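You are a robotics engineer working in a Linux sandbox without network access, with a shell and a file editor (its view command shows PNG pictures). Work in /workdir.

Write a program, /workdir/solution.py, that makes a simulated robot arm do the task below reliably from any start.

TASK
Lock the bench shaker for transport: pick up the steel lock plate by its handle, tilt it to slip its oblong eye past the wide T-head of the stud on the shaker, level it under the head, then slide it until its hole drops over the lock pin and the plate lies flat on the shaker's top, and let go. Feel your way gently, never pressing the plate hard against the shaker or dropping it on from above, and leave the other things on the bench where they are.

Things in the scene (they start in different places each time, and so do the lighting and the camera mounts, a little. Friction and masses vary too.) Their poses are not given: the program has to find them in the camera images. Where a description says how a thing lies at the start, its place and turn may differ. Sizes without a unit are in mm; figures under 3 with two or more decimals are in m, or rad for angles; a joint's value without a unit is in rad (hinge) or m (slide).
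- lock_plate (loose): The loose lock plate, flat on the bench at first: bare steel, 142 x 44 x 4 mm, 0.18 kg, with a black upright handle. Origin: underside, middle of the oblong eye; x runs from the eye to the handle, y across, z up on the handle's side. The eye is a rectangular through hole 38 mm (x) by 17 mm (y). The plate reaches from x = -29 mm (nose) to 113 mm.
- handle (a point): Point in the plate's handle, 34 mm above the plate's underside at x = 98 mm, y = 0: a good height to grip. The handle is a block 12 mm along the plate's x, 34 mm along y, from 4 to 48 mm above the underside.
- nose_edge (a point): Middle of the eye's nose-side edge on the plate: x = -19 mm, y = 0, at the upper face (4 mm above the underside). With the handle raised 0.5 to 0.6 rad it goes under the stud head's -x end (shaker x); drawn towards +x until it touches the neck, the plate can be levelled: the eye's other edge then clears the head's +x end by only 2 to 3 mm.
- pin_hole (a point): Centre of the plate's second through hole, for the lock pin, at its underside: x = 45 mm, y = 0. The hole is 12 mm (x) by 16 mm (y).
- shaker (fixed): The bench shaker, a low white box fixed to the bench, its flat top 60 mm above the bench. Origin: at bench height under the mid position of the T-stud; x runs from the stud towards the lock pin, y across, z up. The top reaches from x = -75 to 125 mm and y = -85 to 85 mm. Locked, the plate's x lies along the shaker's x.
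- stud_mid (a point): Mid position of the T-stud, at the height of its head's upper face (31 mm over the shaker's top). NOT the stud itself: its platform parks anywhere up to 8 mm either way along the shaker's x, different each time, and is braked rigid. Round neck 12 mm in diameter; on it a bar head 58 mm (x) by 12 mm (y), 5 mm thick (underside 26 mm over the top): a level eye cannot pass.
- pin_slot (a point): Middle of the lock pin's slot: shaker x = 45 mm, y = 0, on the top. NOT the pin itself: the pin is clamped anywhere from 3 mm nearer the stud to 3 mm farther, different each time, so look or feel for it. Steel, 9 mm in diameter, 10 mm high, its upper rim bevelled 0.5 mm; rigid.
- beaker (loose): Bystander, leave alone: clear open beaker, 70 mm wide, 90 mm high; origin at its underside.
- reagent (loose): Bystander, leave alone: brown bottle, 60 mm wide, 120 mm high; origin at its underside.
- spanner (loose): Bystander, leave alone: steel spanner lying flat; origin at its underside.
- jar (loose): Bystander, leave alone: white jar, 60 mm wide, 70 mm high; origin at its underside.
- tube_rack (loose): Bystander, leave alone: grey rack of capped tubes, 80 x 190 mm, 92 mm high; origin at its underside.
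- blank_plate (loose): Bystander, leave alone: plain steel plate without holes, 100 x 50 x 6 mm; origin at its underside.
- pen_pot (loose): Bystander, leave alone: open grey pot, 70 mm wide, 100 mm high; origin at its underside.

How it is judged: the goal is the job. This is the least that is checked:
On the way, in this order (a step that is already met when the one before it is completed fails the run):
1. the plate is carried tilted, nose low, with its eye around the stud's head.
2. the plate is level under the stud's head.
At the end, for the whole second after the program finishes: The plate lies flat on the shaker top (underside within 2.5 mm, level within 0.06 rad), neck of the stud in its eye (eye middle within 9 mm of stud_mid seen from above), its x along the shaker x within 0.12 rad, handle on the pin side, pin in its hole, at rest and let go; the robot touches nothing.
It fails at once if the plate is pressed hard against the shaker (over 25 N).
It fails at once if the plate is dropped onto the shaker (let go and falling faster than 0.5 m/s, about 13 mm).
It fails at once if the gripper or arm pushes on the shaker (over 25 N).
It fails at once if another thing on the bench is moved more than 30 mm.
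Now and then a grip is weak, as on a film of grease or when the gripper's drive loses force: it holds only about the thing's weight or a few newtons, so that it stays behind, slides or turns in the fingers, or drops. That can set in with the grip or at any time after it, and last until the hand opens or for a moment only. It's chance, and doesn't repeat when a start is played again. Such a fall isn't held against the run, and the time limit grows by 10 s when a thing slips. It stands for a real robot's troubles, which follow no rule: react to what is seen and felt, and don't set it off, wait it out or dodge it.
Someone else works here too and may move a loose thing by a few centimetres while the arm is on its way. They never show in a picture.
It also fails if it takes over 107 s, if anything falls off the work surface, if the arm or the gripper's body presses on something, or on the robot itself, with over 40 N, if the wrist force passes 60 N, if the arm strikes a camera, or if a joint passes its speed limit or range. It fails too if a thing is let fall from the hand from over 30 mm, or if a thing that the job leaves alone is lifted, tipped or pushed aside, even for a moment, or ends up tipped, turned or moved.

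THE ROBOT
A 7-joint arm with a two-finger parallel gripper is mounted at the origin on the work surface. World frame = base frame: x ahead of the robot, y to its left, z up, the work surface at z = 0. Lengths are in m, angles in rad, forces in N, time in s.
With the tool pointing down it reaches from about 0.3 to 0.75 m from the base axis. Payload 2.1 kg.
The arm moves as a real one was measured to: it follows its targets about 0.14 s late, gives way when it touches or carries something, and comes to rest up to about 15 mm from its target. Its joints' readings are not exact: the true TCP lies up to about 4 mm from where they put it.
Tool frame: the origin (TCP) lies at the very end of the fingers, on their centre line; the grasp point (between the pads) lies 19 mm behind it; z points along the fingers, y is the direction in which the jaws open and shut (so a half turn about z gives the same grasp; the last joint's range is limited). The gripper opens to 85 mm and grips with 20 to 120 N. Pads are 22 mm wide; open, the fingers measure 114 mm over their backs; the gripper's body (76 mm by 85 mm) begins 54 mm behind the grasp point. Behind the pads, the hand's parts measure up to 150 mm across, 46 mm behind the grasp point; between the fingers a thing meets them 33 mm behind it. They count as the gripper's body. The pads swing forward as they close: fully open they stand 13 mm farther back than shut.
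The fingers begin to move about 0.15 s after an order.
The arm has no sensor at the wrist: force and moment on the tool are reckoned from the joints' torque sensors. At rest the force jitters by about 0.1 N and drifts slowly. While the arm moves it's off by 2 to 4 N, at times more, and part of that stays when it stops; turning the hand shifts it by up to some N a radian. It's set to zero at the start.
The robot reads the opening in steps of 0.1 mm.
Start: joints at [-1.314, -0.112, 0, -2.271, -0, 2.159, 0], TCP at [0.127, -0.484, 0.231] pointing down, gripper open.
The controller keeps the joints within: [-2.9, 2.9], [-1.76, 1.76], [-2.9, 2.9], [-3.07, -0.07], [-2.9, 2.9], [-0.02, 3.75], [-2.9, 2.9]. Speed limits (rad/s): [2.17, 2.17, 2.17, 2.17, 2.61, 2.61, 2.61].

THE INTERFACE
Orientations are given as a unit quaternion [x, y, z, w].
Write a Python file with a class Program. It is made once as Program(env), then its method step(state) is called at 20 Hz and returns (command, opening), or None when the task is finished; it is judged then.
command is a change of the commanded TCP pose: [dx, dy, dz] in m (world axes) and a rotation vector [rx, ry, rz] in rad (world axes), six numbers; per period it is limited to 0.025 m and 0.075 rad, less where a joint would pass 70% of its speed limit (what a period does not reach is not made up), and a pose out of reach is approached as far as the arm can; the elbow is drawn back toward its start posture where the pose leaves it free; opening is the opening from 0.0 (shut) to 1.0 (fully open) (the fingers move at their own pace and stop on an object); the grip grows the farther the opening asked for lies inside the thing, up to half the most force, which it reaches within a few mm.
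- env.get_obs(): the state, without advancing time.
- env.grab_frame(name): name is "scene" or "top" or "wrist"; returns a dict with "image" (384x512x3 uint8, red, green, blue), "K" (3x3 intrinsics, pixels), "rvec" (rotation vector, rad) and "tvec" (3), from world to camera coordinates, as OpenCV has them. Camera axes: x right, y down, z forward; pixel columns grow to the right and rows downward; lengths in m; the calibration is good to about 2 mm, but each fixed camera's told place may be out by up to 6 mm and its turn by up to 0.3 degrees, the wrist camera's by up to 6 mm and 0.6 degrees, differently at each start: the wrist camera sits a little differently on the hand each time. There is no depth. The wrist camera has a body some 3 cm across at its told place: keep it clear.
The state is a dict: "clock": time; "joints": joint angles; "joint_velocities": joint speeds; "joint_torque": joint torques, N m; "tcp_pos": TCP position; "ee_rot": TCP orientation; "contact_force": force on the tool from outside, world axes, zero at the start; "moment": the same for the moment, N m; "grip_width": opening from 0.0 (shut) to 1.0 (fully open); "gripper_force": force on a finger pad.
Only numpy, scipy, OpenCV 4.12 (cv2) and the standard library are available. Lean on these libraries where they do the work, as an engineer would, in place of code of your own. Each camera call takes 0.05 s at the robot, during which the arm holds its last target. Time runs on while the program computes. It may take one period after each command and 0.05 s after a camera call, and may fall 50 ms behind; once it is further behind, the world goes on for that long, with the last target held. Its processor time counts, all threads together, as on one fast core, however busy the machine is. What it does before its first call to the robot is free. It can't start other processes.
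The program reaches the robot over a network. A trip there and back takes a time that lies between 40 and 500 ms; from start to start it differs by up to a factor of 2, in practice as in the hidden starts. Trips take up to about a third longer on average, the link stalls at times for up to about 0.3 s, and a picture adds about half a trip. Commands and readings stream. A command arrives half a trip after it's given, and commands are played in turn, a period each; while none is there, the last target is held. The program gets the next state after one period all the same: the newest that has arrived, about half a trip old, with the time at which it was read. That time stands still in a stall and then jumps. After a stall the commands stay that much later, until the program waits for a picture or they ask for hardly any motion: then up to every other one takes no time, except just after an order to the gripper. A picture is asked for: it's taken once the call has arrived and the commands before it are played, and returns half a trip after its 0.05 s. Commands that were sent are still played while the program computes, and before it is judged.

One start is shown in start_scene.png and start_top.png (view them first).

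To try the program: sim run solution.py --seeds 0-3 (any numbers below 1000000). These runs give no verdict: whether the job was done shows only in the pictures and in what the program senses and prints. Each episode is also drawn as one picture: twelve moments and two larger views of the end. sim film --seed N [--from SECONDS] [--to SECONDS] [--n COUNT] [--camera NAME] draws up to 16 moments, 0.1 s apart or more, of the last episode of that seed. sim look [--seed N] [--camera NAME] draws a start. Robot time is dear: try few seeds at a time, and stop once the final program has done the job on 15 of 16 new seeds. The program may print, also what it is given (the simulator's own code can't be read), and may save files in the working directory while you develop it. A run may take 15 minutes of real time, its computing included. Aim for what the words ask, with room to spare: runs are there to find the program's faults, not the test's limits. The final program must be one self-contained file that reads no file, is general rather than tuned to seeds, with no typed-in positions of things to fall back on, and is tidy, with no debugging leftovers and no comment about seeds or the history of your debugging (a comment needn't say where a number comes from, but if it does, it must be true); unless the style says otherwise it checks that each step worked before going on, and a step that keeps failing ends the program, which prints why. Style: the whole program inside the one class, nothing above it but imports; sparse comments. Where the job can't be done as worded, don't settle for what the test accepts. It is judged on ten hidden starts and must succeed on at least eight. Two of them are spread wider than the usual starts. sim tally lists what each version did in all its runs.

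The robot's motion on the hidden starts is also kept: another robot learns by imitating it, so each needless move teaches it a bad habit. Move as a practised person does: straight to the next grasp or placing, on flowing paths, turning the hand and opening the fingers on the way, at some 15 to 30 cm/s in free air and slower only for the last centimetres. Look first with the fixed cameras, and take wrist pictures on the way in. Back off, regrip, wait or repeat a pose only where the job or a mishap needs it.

View /workdir/start_scene.png

View /workdir/start_top.png

```bash
cd /workdir; ls -la; sim --help; sim run --help; sim look --help; sim film --help; nproc; python3 -c "import cv2,scipy,numpy;print(cv2.__version__,scipy.__version__,numpy.__version__)"; pip list 2>/dev/null
```

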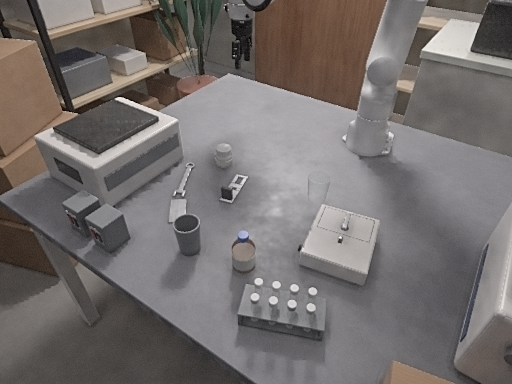

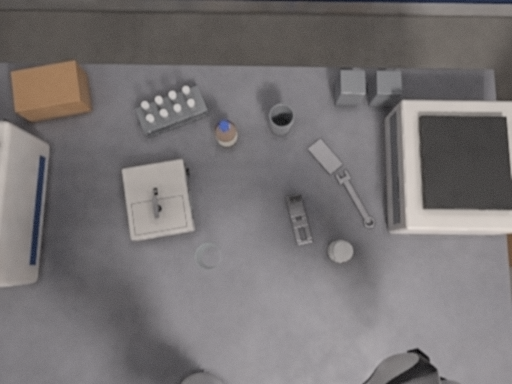

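```text
total 512
drwxr-xr-x  3 agent agent   4096 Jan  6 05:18 .
drwxr-xr-x 23 root  root    4096 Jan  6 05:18 ..
drwxr-xr-x  2 agent agent   4096 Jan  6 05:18 pics
-rw-r--r--  1 agent agent 277172 Jan  1  1970 start_scene.png
-rw-r--r--  1 agent agent 233242 Jan  1  1970 start_top.png
usage: sim [-h] {run,look,film,tally} ...

positional arguments:
  {run,look,film,tally}

options:
  -h, --help            show this help message and exit
usage: sim run [-h] [--seeds SEEDS] [--film] program

positional arguments:
  program

options:
  -h, --help     show this help message and exit
  --seeds SEEDS
  --film
usage: sim look [-h] [--seed SEED] [--camera CAMERA]

options:
  -h, --help       show this help message and exit
  --seed SEED
  --camera CAMERA
usage: sim film [-h] [--seed SEED] [--from START] [--to STOP] [--n N]
                [--camera CAMERA]

options:
  -h, --help       show this help message and exit
  --seed SEED
  --from START
  --to STOP
  --n N
  --camera CAMERA
4
4.12.0 1.16.1 2.3.5
```

```bash
cd /workdir; ls pics; for c in scene top wrist; do sim look --seed 1 --camera $c; done; sim tally; ls pics
```

```text
picture: /workdir/pics/look_1.png
picture: /workdir/pics/look_2.png
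picture: /workdir/pics/look_3.png
no runs yet
look_1.png
look_2.png
look_3.png
```

View /workdir/pics/look_1.png

View /workdir/pics/look_2.png

View /workdir/pics/look_3.png

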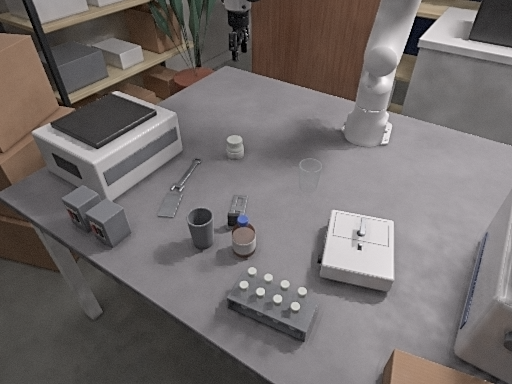

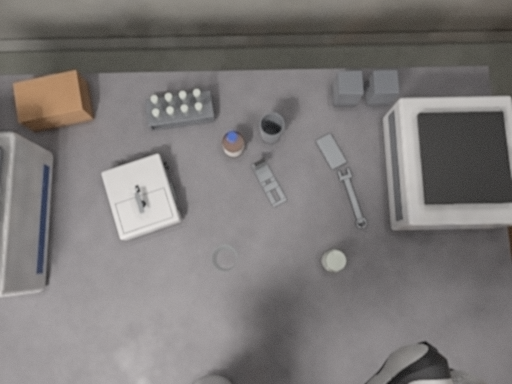

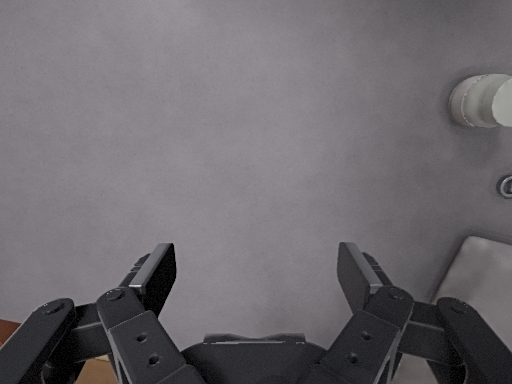

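```bash
cd /workdir; mkdir -p data; cat > probe.py <<'E'
import numpy as np, pickle, time, glob
class Program:
    def __init__(s, env):
        s.env=env
    def step(s, st):
        d={'st':st}
        for n in ('top','scene','wrist'):
            d[n]=s.env.grab_frame(n); d[n+'_t']=s.env.get_obs()['clock']
        k=len(glob.glob('/workdir/data/p*.pkl'))
        pickle.dump(d,open('/workdir/data/p%02d.pkl'%k,'wb'))
        print(k,[d[n+'_t'] for n in ('top','scene','wrist')])
        return None
E
time sim run probe.py --seeds 0-1; ls data
python3 - <<'E'
import pickle,numpy as np,cv2
from scipy.spatial.transform import Rotation as R
np.set_printoptions(precision=4,suppress=True)
for k in range(2):
    d=pickle.load(open('data/p%02d.pkl'%k,'rb'))
    print(d['st'])
    for n in ('top','scene','wrist'):
        f=d[n];Rm=cv2.Rodrigues(np.array(f['rvec']))[0];c=-Rm.T@np.ravel(f['tvec'])
        print(n,f.keys(),f['K'],c,Rm)
    Rt=R.from_quat(d['st']['ee_rot']).as_matrix()
    print(Rt,Rt.T@(c-d['st']['tcp_pos']),Rt.T@Rm.T)
E
```

```text
seed 0: ran (2.62 s)
  peaks (forces smoothed over 0.04 s; joint_speed as a share of its limit): {'wrist_N': 0.06, 'joint_speed': 0.0}
  printed:
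    1 [0.2667, 0.7167, 1.175]
seed 1: ran (3.09 s)
  peaks (forces smoothed over 0.04 s; joint_speed as a share of its limit): {'wrist_N': 0.06, 'joint_speed': 0.0}
  printed:
    0 [0.3833, 1.025, 1.6333]
2 run
p00.pkl
p01.pkl
{'clock': 0.0, 'joints': array([-1.314 , -0.1108,  0.    , -2.2707,  0.    ,  2.1591, -0.    ]), 'joint_velocities': array([-0.0013, -0.0005,  0.0016,  0.001 ,  0.001 ,  0.0015,  0.0007]), 'joint_torque': array([ -0.0068, -26.2218,  -0.0949,  22.5613,   0.5847,   2.4906,
        -0.0696]), 'tcp_pos': array([ 0.127 , -0.4835,  0.231 ]), 'ee_rot': array([ 0.7918, -0.6107, -0.0003, -0.0002]), 'contact_force': array([0., 0., 0.]), 'moment': array([ 0.003 , -0.007 ,  0.0021]), 'gripper_force': 0.0, 'grip_width': 1.0000819672131147}
top dict_keys(['image', 'K', 'rvec', 'tvec']) [[429.7031   0.     257.5263]
 [  0.     429.7031 189.8426]
 [  0.       0.       1.    ]] [ 0.3612 -0.1261  1.2294] [[-0.0199 -0.9998 -0.0041]
 [-0.9856  0.0203 -0.1679]
 [ 0.168   0.0007 -0.9858]]
scene dict_keys(['image', 'K', 'rvec', 'tvec']) [[361.2455   0.     260.2741]
 [  0.     361.2455 190.742 ]
 [  0.       0.       1.    ]] [1.202  0.3042 0.7625] [[-0.545   0.8384  0.0067]
 [ 0.5568  0.3679 -0.7447]
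 [-0.6268 -0.4021 -0.6674]]
wrist dict_keys(['image', 'K', 'rvec', 'tvec']) [[277.8031   0.     259.7545]
 [  0.     277.8031 186.5998]
 [  0.       0.       1.    ]] [ 0.1065 -0.41    0.3724] [[ 0.967   0.2546 -0.0002]
 [ 0.2428 -0.9221  0.3014]
 [ 0.0766 -0.2915 -0.9535]]
[[ 0.254  -0.9672 -0.0002]
 [-0.9672 -0.254   0.0007]
 [-0.0007 -0.     -1.    ]] [-0.0764  0.0011 -0.1414] [[-0.0006  0.9533  0.3021]
 [-1.     -0.0006  0.    ]
 [ 0.0002 -0.3021  0.9533]]
{'clock': 0.0, 'joints': array([-1.314 , -0.1109,  0.0001, -2.2707, -0.    ,  2.159 ,  0.    ]), 'joint_velocities': array([-0.0016, -0.0011, -0.0015, -0.0004,  0.0008,  0.0027,  0.0002]), 'joint_torque': array([ -0.0073, -26.226 ,  -0.0969,  22.5562,   0.5809,   2.489 ,
        -0.0696]), 'tcp_pos': array([ 0.127 , -0.4835,  0.231 ]), 'ee_rot': array([ 0.7918, -0.6107, -0.0003, -0.0002]), 'contact_force': array([0., 0., 0.]), 'moment': array([-0.002 , -0.0013, -0.0031]), 'gripper_force': 0.0, 'grip_width': 1.0000819672131147}
top dict_keys(['image', 'K', 'rvec', 'tvec']) [[429.7031   0.     257.5263]
 [  0.     429.7031 189.8426]
 [  0.       0.       1.    ]] [ 0.3787 -0.1367  1.2083] [[-0.0073 -1.      0.0018]
 [-0.9872  0.0069 -0.1594]
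 [ 0.1594 -0.0029 -0.9872]]
scene dict_keys(['image', 'K', 'rvec', 'tvec']) [[361.2455   0.     260.2741]
 [  0.     361.2455 190.742 ]
 [  0.       0.       1.    ]] [1.1992 0.3256 0.8009] [[-0.5729  0.8196  0.008 ]
 [ 0.5506  0.3921 -0.7369]
 [-0.6071 -0.4178 -0.676 ]]
wrist dict_keys(['image', 'K', 'rvec', 'tvec']) [[277.8031   0.     259.7545]
 [  0.     277.8031 186.5998]
 [  0.       0.       1.    ]] [ 0.1065 -0.41    0.3724] [[ 0.967   0.2546 -0.0002]
 [ 0.2428 -0.9221  0.3014]
 [ 0.0766 -0.2915 -0.9535]]
[[ 0.254  -0.9672 -0.0002]
 [-0.9672 -0.254   0.0007]
 [-0.0008  0.     -1.    ]] [-0.0764  0.0011 -0.1414] [[-0.0006  0.9533  0.3021]
 [-1.     -0.0007 -0.    ]
 [ 0.0002 -0.3021  0.9533]]

real	0m3.085s
user	0m0.021s
sys	0m0.004s
```

```bash
cd /workdir; rm data/*; cat > probe.py <<'E'
import numpy as np, pickle
class Program:
    def __init__(s, env):
        s.env=env
    def step(s, st):
        d={'st':st}
        for n in ('top','scene'):
            d[n]=s.env.grab_frame(n)
        k='%06d'%(abs(float(np.ravel(d['top']['tvec'])[0]))*1e7%1e6)
        pickle.dump(d,open('/workdir/data/p%s.pkl'%k,'wb'))
        print('KEY',k,s.env.get_obs()['clock'])
        return None
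E
sim run probe.py --seeds 0-23 > probe.log; python3 - <<'E'
import re,os
t=open('probe.log').read()
for s,k,c in re.findall(r'seed (\d+):.*?KEY (\d+) ([\d.]+)',t,re.S):
    os.rename(f'data/p{k}.pkl',f'data/s{int(s):02d}.pkl');print(s,c,end='; ')
E
cat > mont.py <<'E'
import pickle,numpy as np,cv2,glob
def ortho(f,z,x0,x1,y0,y1,res):
    xs=np.arange(x1,x0,-res);ys=np.arange(y1,y0,-res)
    X,Y=np.meshgrid(xs,ys,indexing='ij')
    P=np.stack([X,Y,np.full_like(X,z)],-1)
    Rm=cv2.Rodrigues(np.array(f['rvec']))[0]
    p=(P@Rm.T+np.ravel(f['tvec']))@np.array(f['K']).T
    return cv2.remap(f['image'],(p[...,0]/p[...,2]).astype('f4'),(p[...,1]/p[...,2]).astype('f4'),cv2.INTER_CUBIC)
if __name__=='__main__':
  ims=[ortho(pickle.load(open(p,'rb'))['top'],0.0,0.2,0.85,-0.45,0.45,0.002) for p in sorted(glob.glob('data/s*.pkl'))]
  for j in range(2):
    cv2.imwrite(f'pics/m{j}.png',np.vstack([np.hstack(ims[j*12+i*4:j*12+i*4+4]) for i in range(3)])[...,::-1])
E
python3 mont.py
```

View /workdir/pics/m0.png

View /workdir/pics/m1.png

```text
0 0.7167; 1 1.025; 2 1.0167; 3 0.875; 4 1.025; 5 1.2667; 6 0.775; 7 1.275; 8 1.1; 9 0.9833; 10 1.2333; 11 0.9333; 12 0.7083; 13 0.9333; 14 0.9917; 15 1.0333; 16 0.8333; 17 0.6583; 18 0.9583; 19 0.8333; 20 0.8167; 21 0.8833; 22 0.7083; 23 0.9833;
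```

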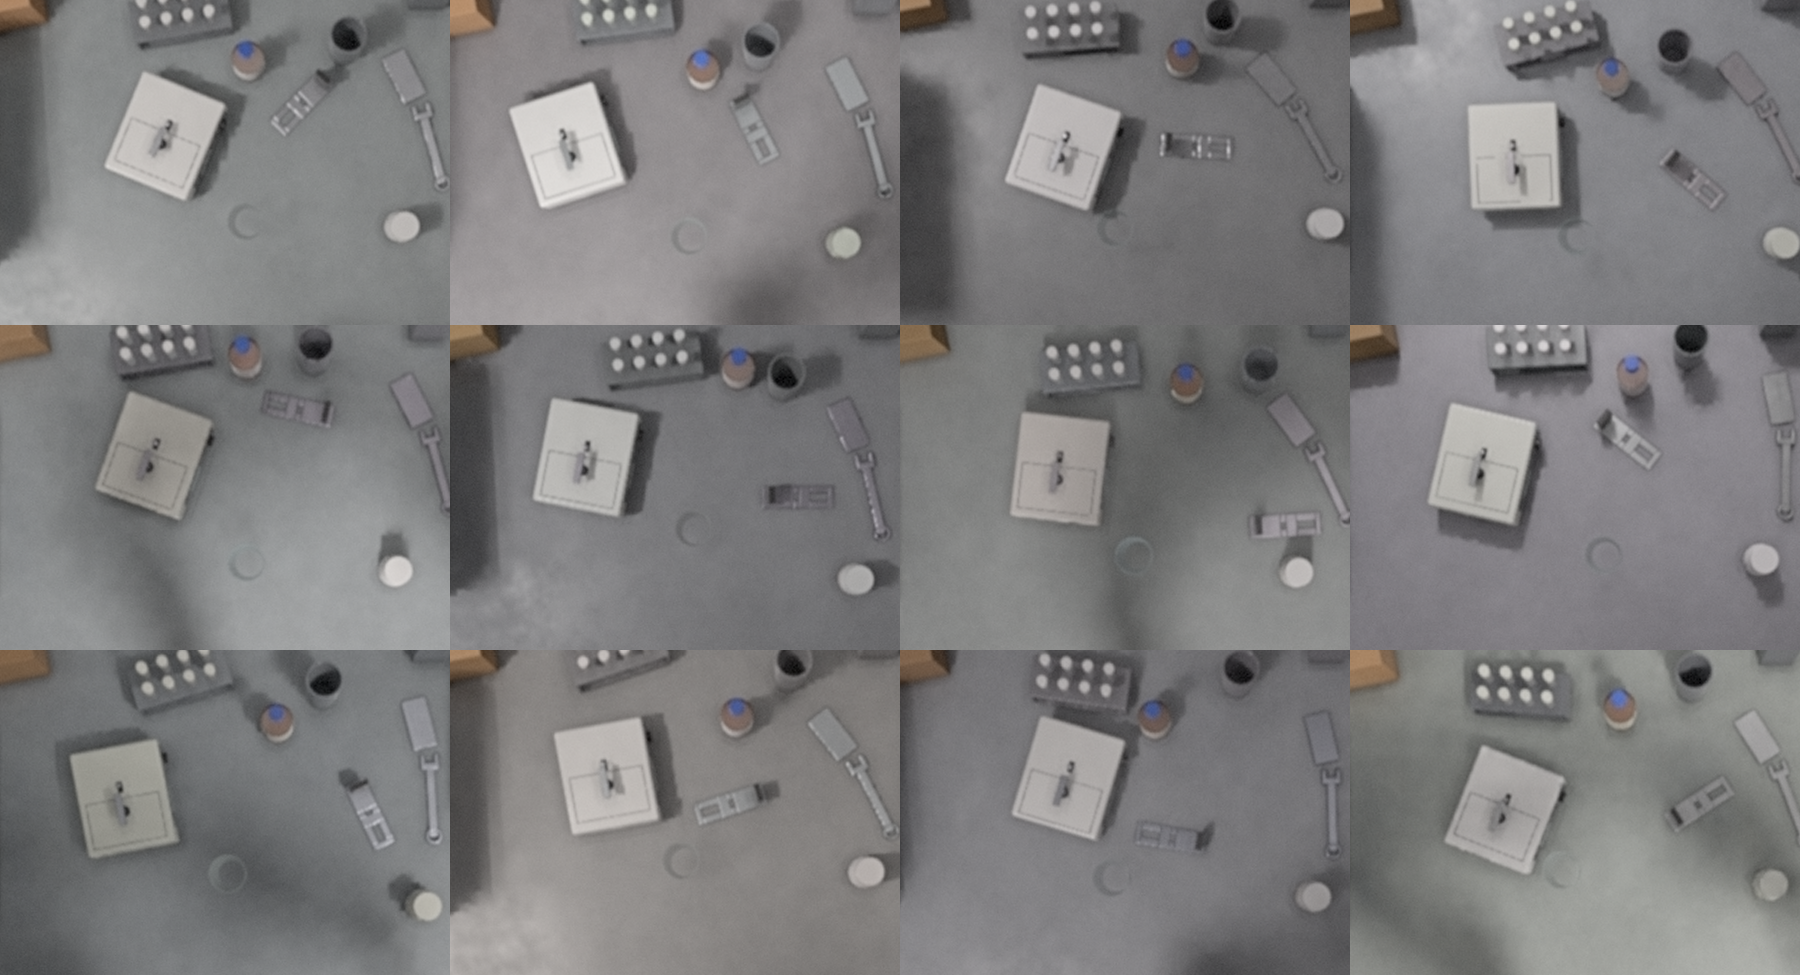

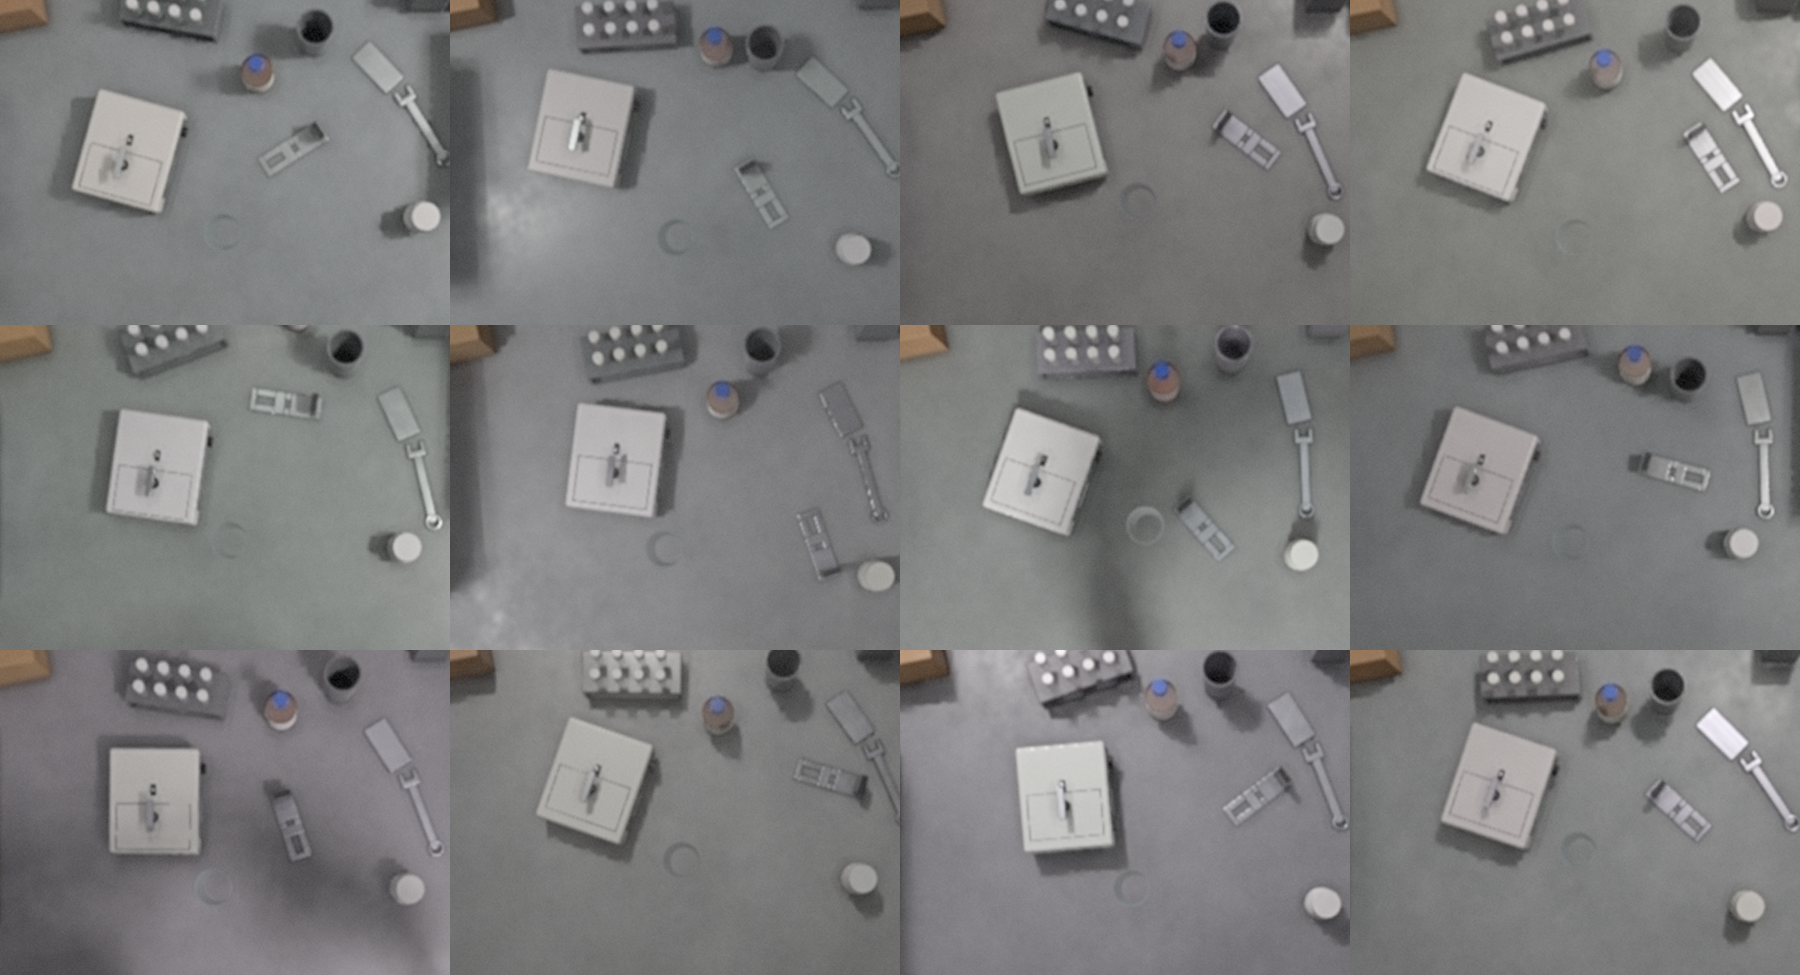

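```bash
cd /workdir; cat > coarse.py <<'E'
import pickle,numpy as np,cv2,glob,time
from scipy.spatial.transform import Rotation as R
def cam(f):
    T=np.eye(4);T[:3,:3]=cv2.Rodrigues(np.array(f['rvec'],float))[0];T[:3,3]=np.ravel(f['tvec'])
    g=np.log(cv2.cvtColor(f['image'],cv2.COLOR_RGB2GRAY).astype('f4')+12)
    return dict(T=T,K=np.array(f['K']),g=g,img=f['image'])
def proj(c,P):
    p=(P@c['T'][:3,:3].T+c['T'][:3,3])@c['K'].T
    return p[...,:2]/p[...,2:]
def ortho(c,z,lo,n,res,key='g'):
    A=np.array([[res,0,lo[0]],[0,res,lo[1]],[0,0,z],[0,0,1]])
    H=c['K']@c['T'][:3]@A
    return cv2.warpPerspective(c[key],H,n,flags=cv2.INTER_LINEAR|cv2.WARP_INVERSE_MAP,borderMode=cv2.BORDER_REPLICATE)
def rect(x0,x1,y0,y1):
    return [((x0,y0),(x1,y0)),((x0,y1),(x1,y1)),((x0,y0),(x0,y1)),((x1,y0),(x1,y1))]
def samples(segs,step):
    P=[];D=[]
    for a,b in segs:
        a=np.array(a)*1e-3;b=np.array(b)*1e-3;L=np.linalg.norm(b-a);n=max(1,round(L/step))
        P+=[a+(b-a)*(i+.5)/n for i in range(n)];D+=[np.arctan2(*(b-a)[::-1])]*n
    return np.array(P),np.array(D)
def field(o,soft):
    gx=cv2.Scharr(o,-1,1,0)/32;gy=cv2.Scharr(o,-1,0,1)/32
    a=cv2.GaussianBlur(gy*gy-gx*gx,(0,0),.8);b=cv2.GaussianBlur(-2*gx*gy,(0,0),.8);m=cv2.GaussianBlur(gx*gx+gy*gy,(0,0),.8)+soft**2
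    return a/m,b/m
def shiftsum(img,pts,res,pad,out):
    h,w=out.shape
    for i,j in np.rint(pts/res).astype(int)+pad: out+=img[j:j+h,i:i+w]
def search(c,z,segs,lo,n,res,step,yaws,soft,marks):
    P,D=samples(segs,step);pad=int(np.linalg.norm(P,axis=1).max()/res)+2
    lo2=np.array(lo)-pad*res;n2=(n[0]+2*pad,n[1]+2*pad)
    a,b=field(ortho(c,z,lo2,n2,res),soft)
    M=[]
    for (mx,mz,wt) in marks:
        o=ortho(c,mz,lo2,n2,res);M.append(wt*np.clip(cv2.blur(o,(21,21))-cv2.blur(o,(3,3)),-.1,.3))
    S=np.zeros((len(yaws),n[1],n[0]),'f4')
    for k,y in enumerate(yaws):
        Rm=np.array([[np.cos(y),-np.sin(y)],[np.sin(y),np.cos(y)]])
        e=(a*np.float32(np.cos(2*y))+b*np.float32(np.sin(2*y)))/len(P)
        al=np.abs(np.sin(D))<.5
        shiftsum(e,P[al]@Rm.T,res,pad,S[k]);shiftsum(-e,P[~al]@Rm.T,res,pad,S[k])
        for m,(mx,_,_) in zip(M,marks): shiftsum(m,np.array([[mx,0]])@Rm.T,res,pad,S[k])
    return S
if __name__=='__main__':
  tiles=[]
  for p in sorted(glob.glob('data/s*.pkl')):
    d=pickle.load(open(p,'rb'));t=cam(d['top']);s=cam(d['scene'])
    t0=time.process_time()
    lo=(.25,-.5);res=.003;n=(190,330);yaws=np.arange(72)*np.pi/36
    segs=[((-71,-22),(50,-22)),((-71,22),(50,22)),((-71,-22),(-71,22))]+rect(-61,-23,-8.5,8.5)+rect(-3,9,-8,8)[2:]+[((71,-22),(71,22))]
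    S=search(t,.004,segs,lo,n,res,.007,yaws,.012,[(.056,.04,1.)])
    t1=time.process_time()-t0
    k,j,i=np.unravel_index(S.argmax(),S.shape);best=S.max();xy=np.array(lo)+res*np.array([i,j])
    S2=S.copy();S2[:,max(j-10,0):j+10,max(i-10,0):i+10]=0
    flip=S[(k+36+np.arange(-3,4))%72,j-10:j+10,i-10:i+10].max()
    print(p,xy,round(yaws[k],2),'best %.2f other %.2f flip %.2f t %.2f'%(best,S2.max(),flip,t1))
    row=[]
    for c in (t,s):
        y=yaws[k];Rm=np.array([[np.cos(y),-np.sin(y)],[np.sin(y),np.cos(y)]])
        u=proj(c,np.r_[xy,0.01]).astype(int)
        im=cv2.resize(cv2.getRectSubPix(c['img'],(70,70),tuple(map(float,u))),None,fx=3,fy=3,interpolation=cv2.INTER_CUBIC)
        q=(proj(c,np.r_[xy+Rm@[.056,0],.048])-u+35)*3
        cv2.circle(im,tuple(map(int,q)),2,(255,0,0),-1);row.append(im)
    tiles.append(np.hstack(row))
  cv2.imwrite('pics/c.png',np.vstack([np.hstack(tiles[i*4:i*4+4]) for i in range(6)])[...,::-1])
E
python3 coarse.py
```

View /workdir/pics/c.png

```text
data/s00.pkl [ 0.646 -0.152] 5.59 best 0.78 other 0.74 flip 0.49 t 0.09
data/s01.pkl [ 0.592 -0.158] 0.44 best 1.05 other 0.76 flip 0.58 t 0.09
data/s02.pkl [0.802 0.466] 1.83 best 0.79 other 0.78 flip 0.73 t 0.08
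data/s03.pkl [ 0.493 -0.233] 0.79 best 0.94 other 0.82 flip 0.56 t 0.09
data/s04.pkl [ 0.679 -0.143] 4.54 best 0.78 other 0.72 flip 0.47 t 0.07
data/s05.pkl [0.61  0.067] 6.11 best 0.86 other 0.83 flip 0.77 t 0.08
data/s06.pkl [ 0.448 -0.32 ] 1.66 best 1.00 other 0.72 flip 0.54 t 0.08
data/s07.pkl [ 0.622 -0.104] 0.87 best 1.11 other 0.82 flip 0.65 t 0.07
data/s08.pkl [ 0.523 -0.29 ] 0.44 best 1.02 other 0.72 flip 0.59 t 0.08
data/s09.pkl [ 0.544 -0.107] 5.06 best 0.98 other 0.81 flip 0.55 t 0.07
data/s10.pkl [ 0.475 -0.092] 4.63 best 0.79 other 0.74 flip 0.46 t 0.07
data/s11.pkl [ 0.544 -0.245] 2.09 best 1.06 other 0.73 flip 0.61 t 0.07
data/s12.pkl [ 0.553 -0.137] 5.24 best 1.08 other 0.72 flip 0.64 t 0.07
data/s13.pkl [ 0.466 -0.17 ] 0.52 best 1.04 other 0.86 flip 0.58 t 0.07
data/s14.pkl [ 0.571 -0.242] 0.87 best 1.09 other 0.75 flip 0.62 t 0.07
data/s15.pkl [ 0.535 -0.272] 0.61 best 1.13 other 0.75 flip 0.67 t 0.07
data/s16.pkl [ 0.694 -0.122] 4.63 best 1.03 other 0.72 flip 0.57 t 0.08
data/s17.pkl [ 0.409 -0.284] 3.49 best 0.92 other 0.84 flip 0.56 t 0.08
data/s18.pkl [ 0.445 -0.158] 0.7 best 1.03 other 0.74 flip 0.56 t 0.08
data/s19.pkl [ 0.556 -0.197] 1.31 best 1.02 other 0.72 flip 0.58 t 0.08
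data/s20.pkl [ 0.502 -0.131] 0.26 best 1.04 other 0.71 flip 0.69 t 0.08
data/s21.pkl [ 0.595 -0.311] 4.45 best 0.93 other 0.80 flip 0.53 t 0.08
data/s22.pkl [ 0.559 -0.263] 5.32 best 1.03 other 0.83 flip 0.61 t 0.08
data/s23.pkl [ 0.529 -0.206] 0.87 best 1.06 other 0.78 flip 0.61 t 0.08
```

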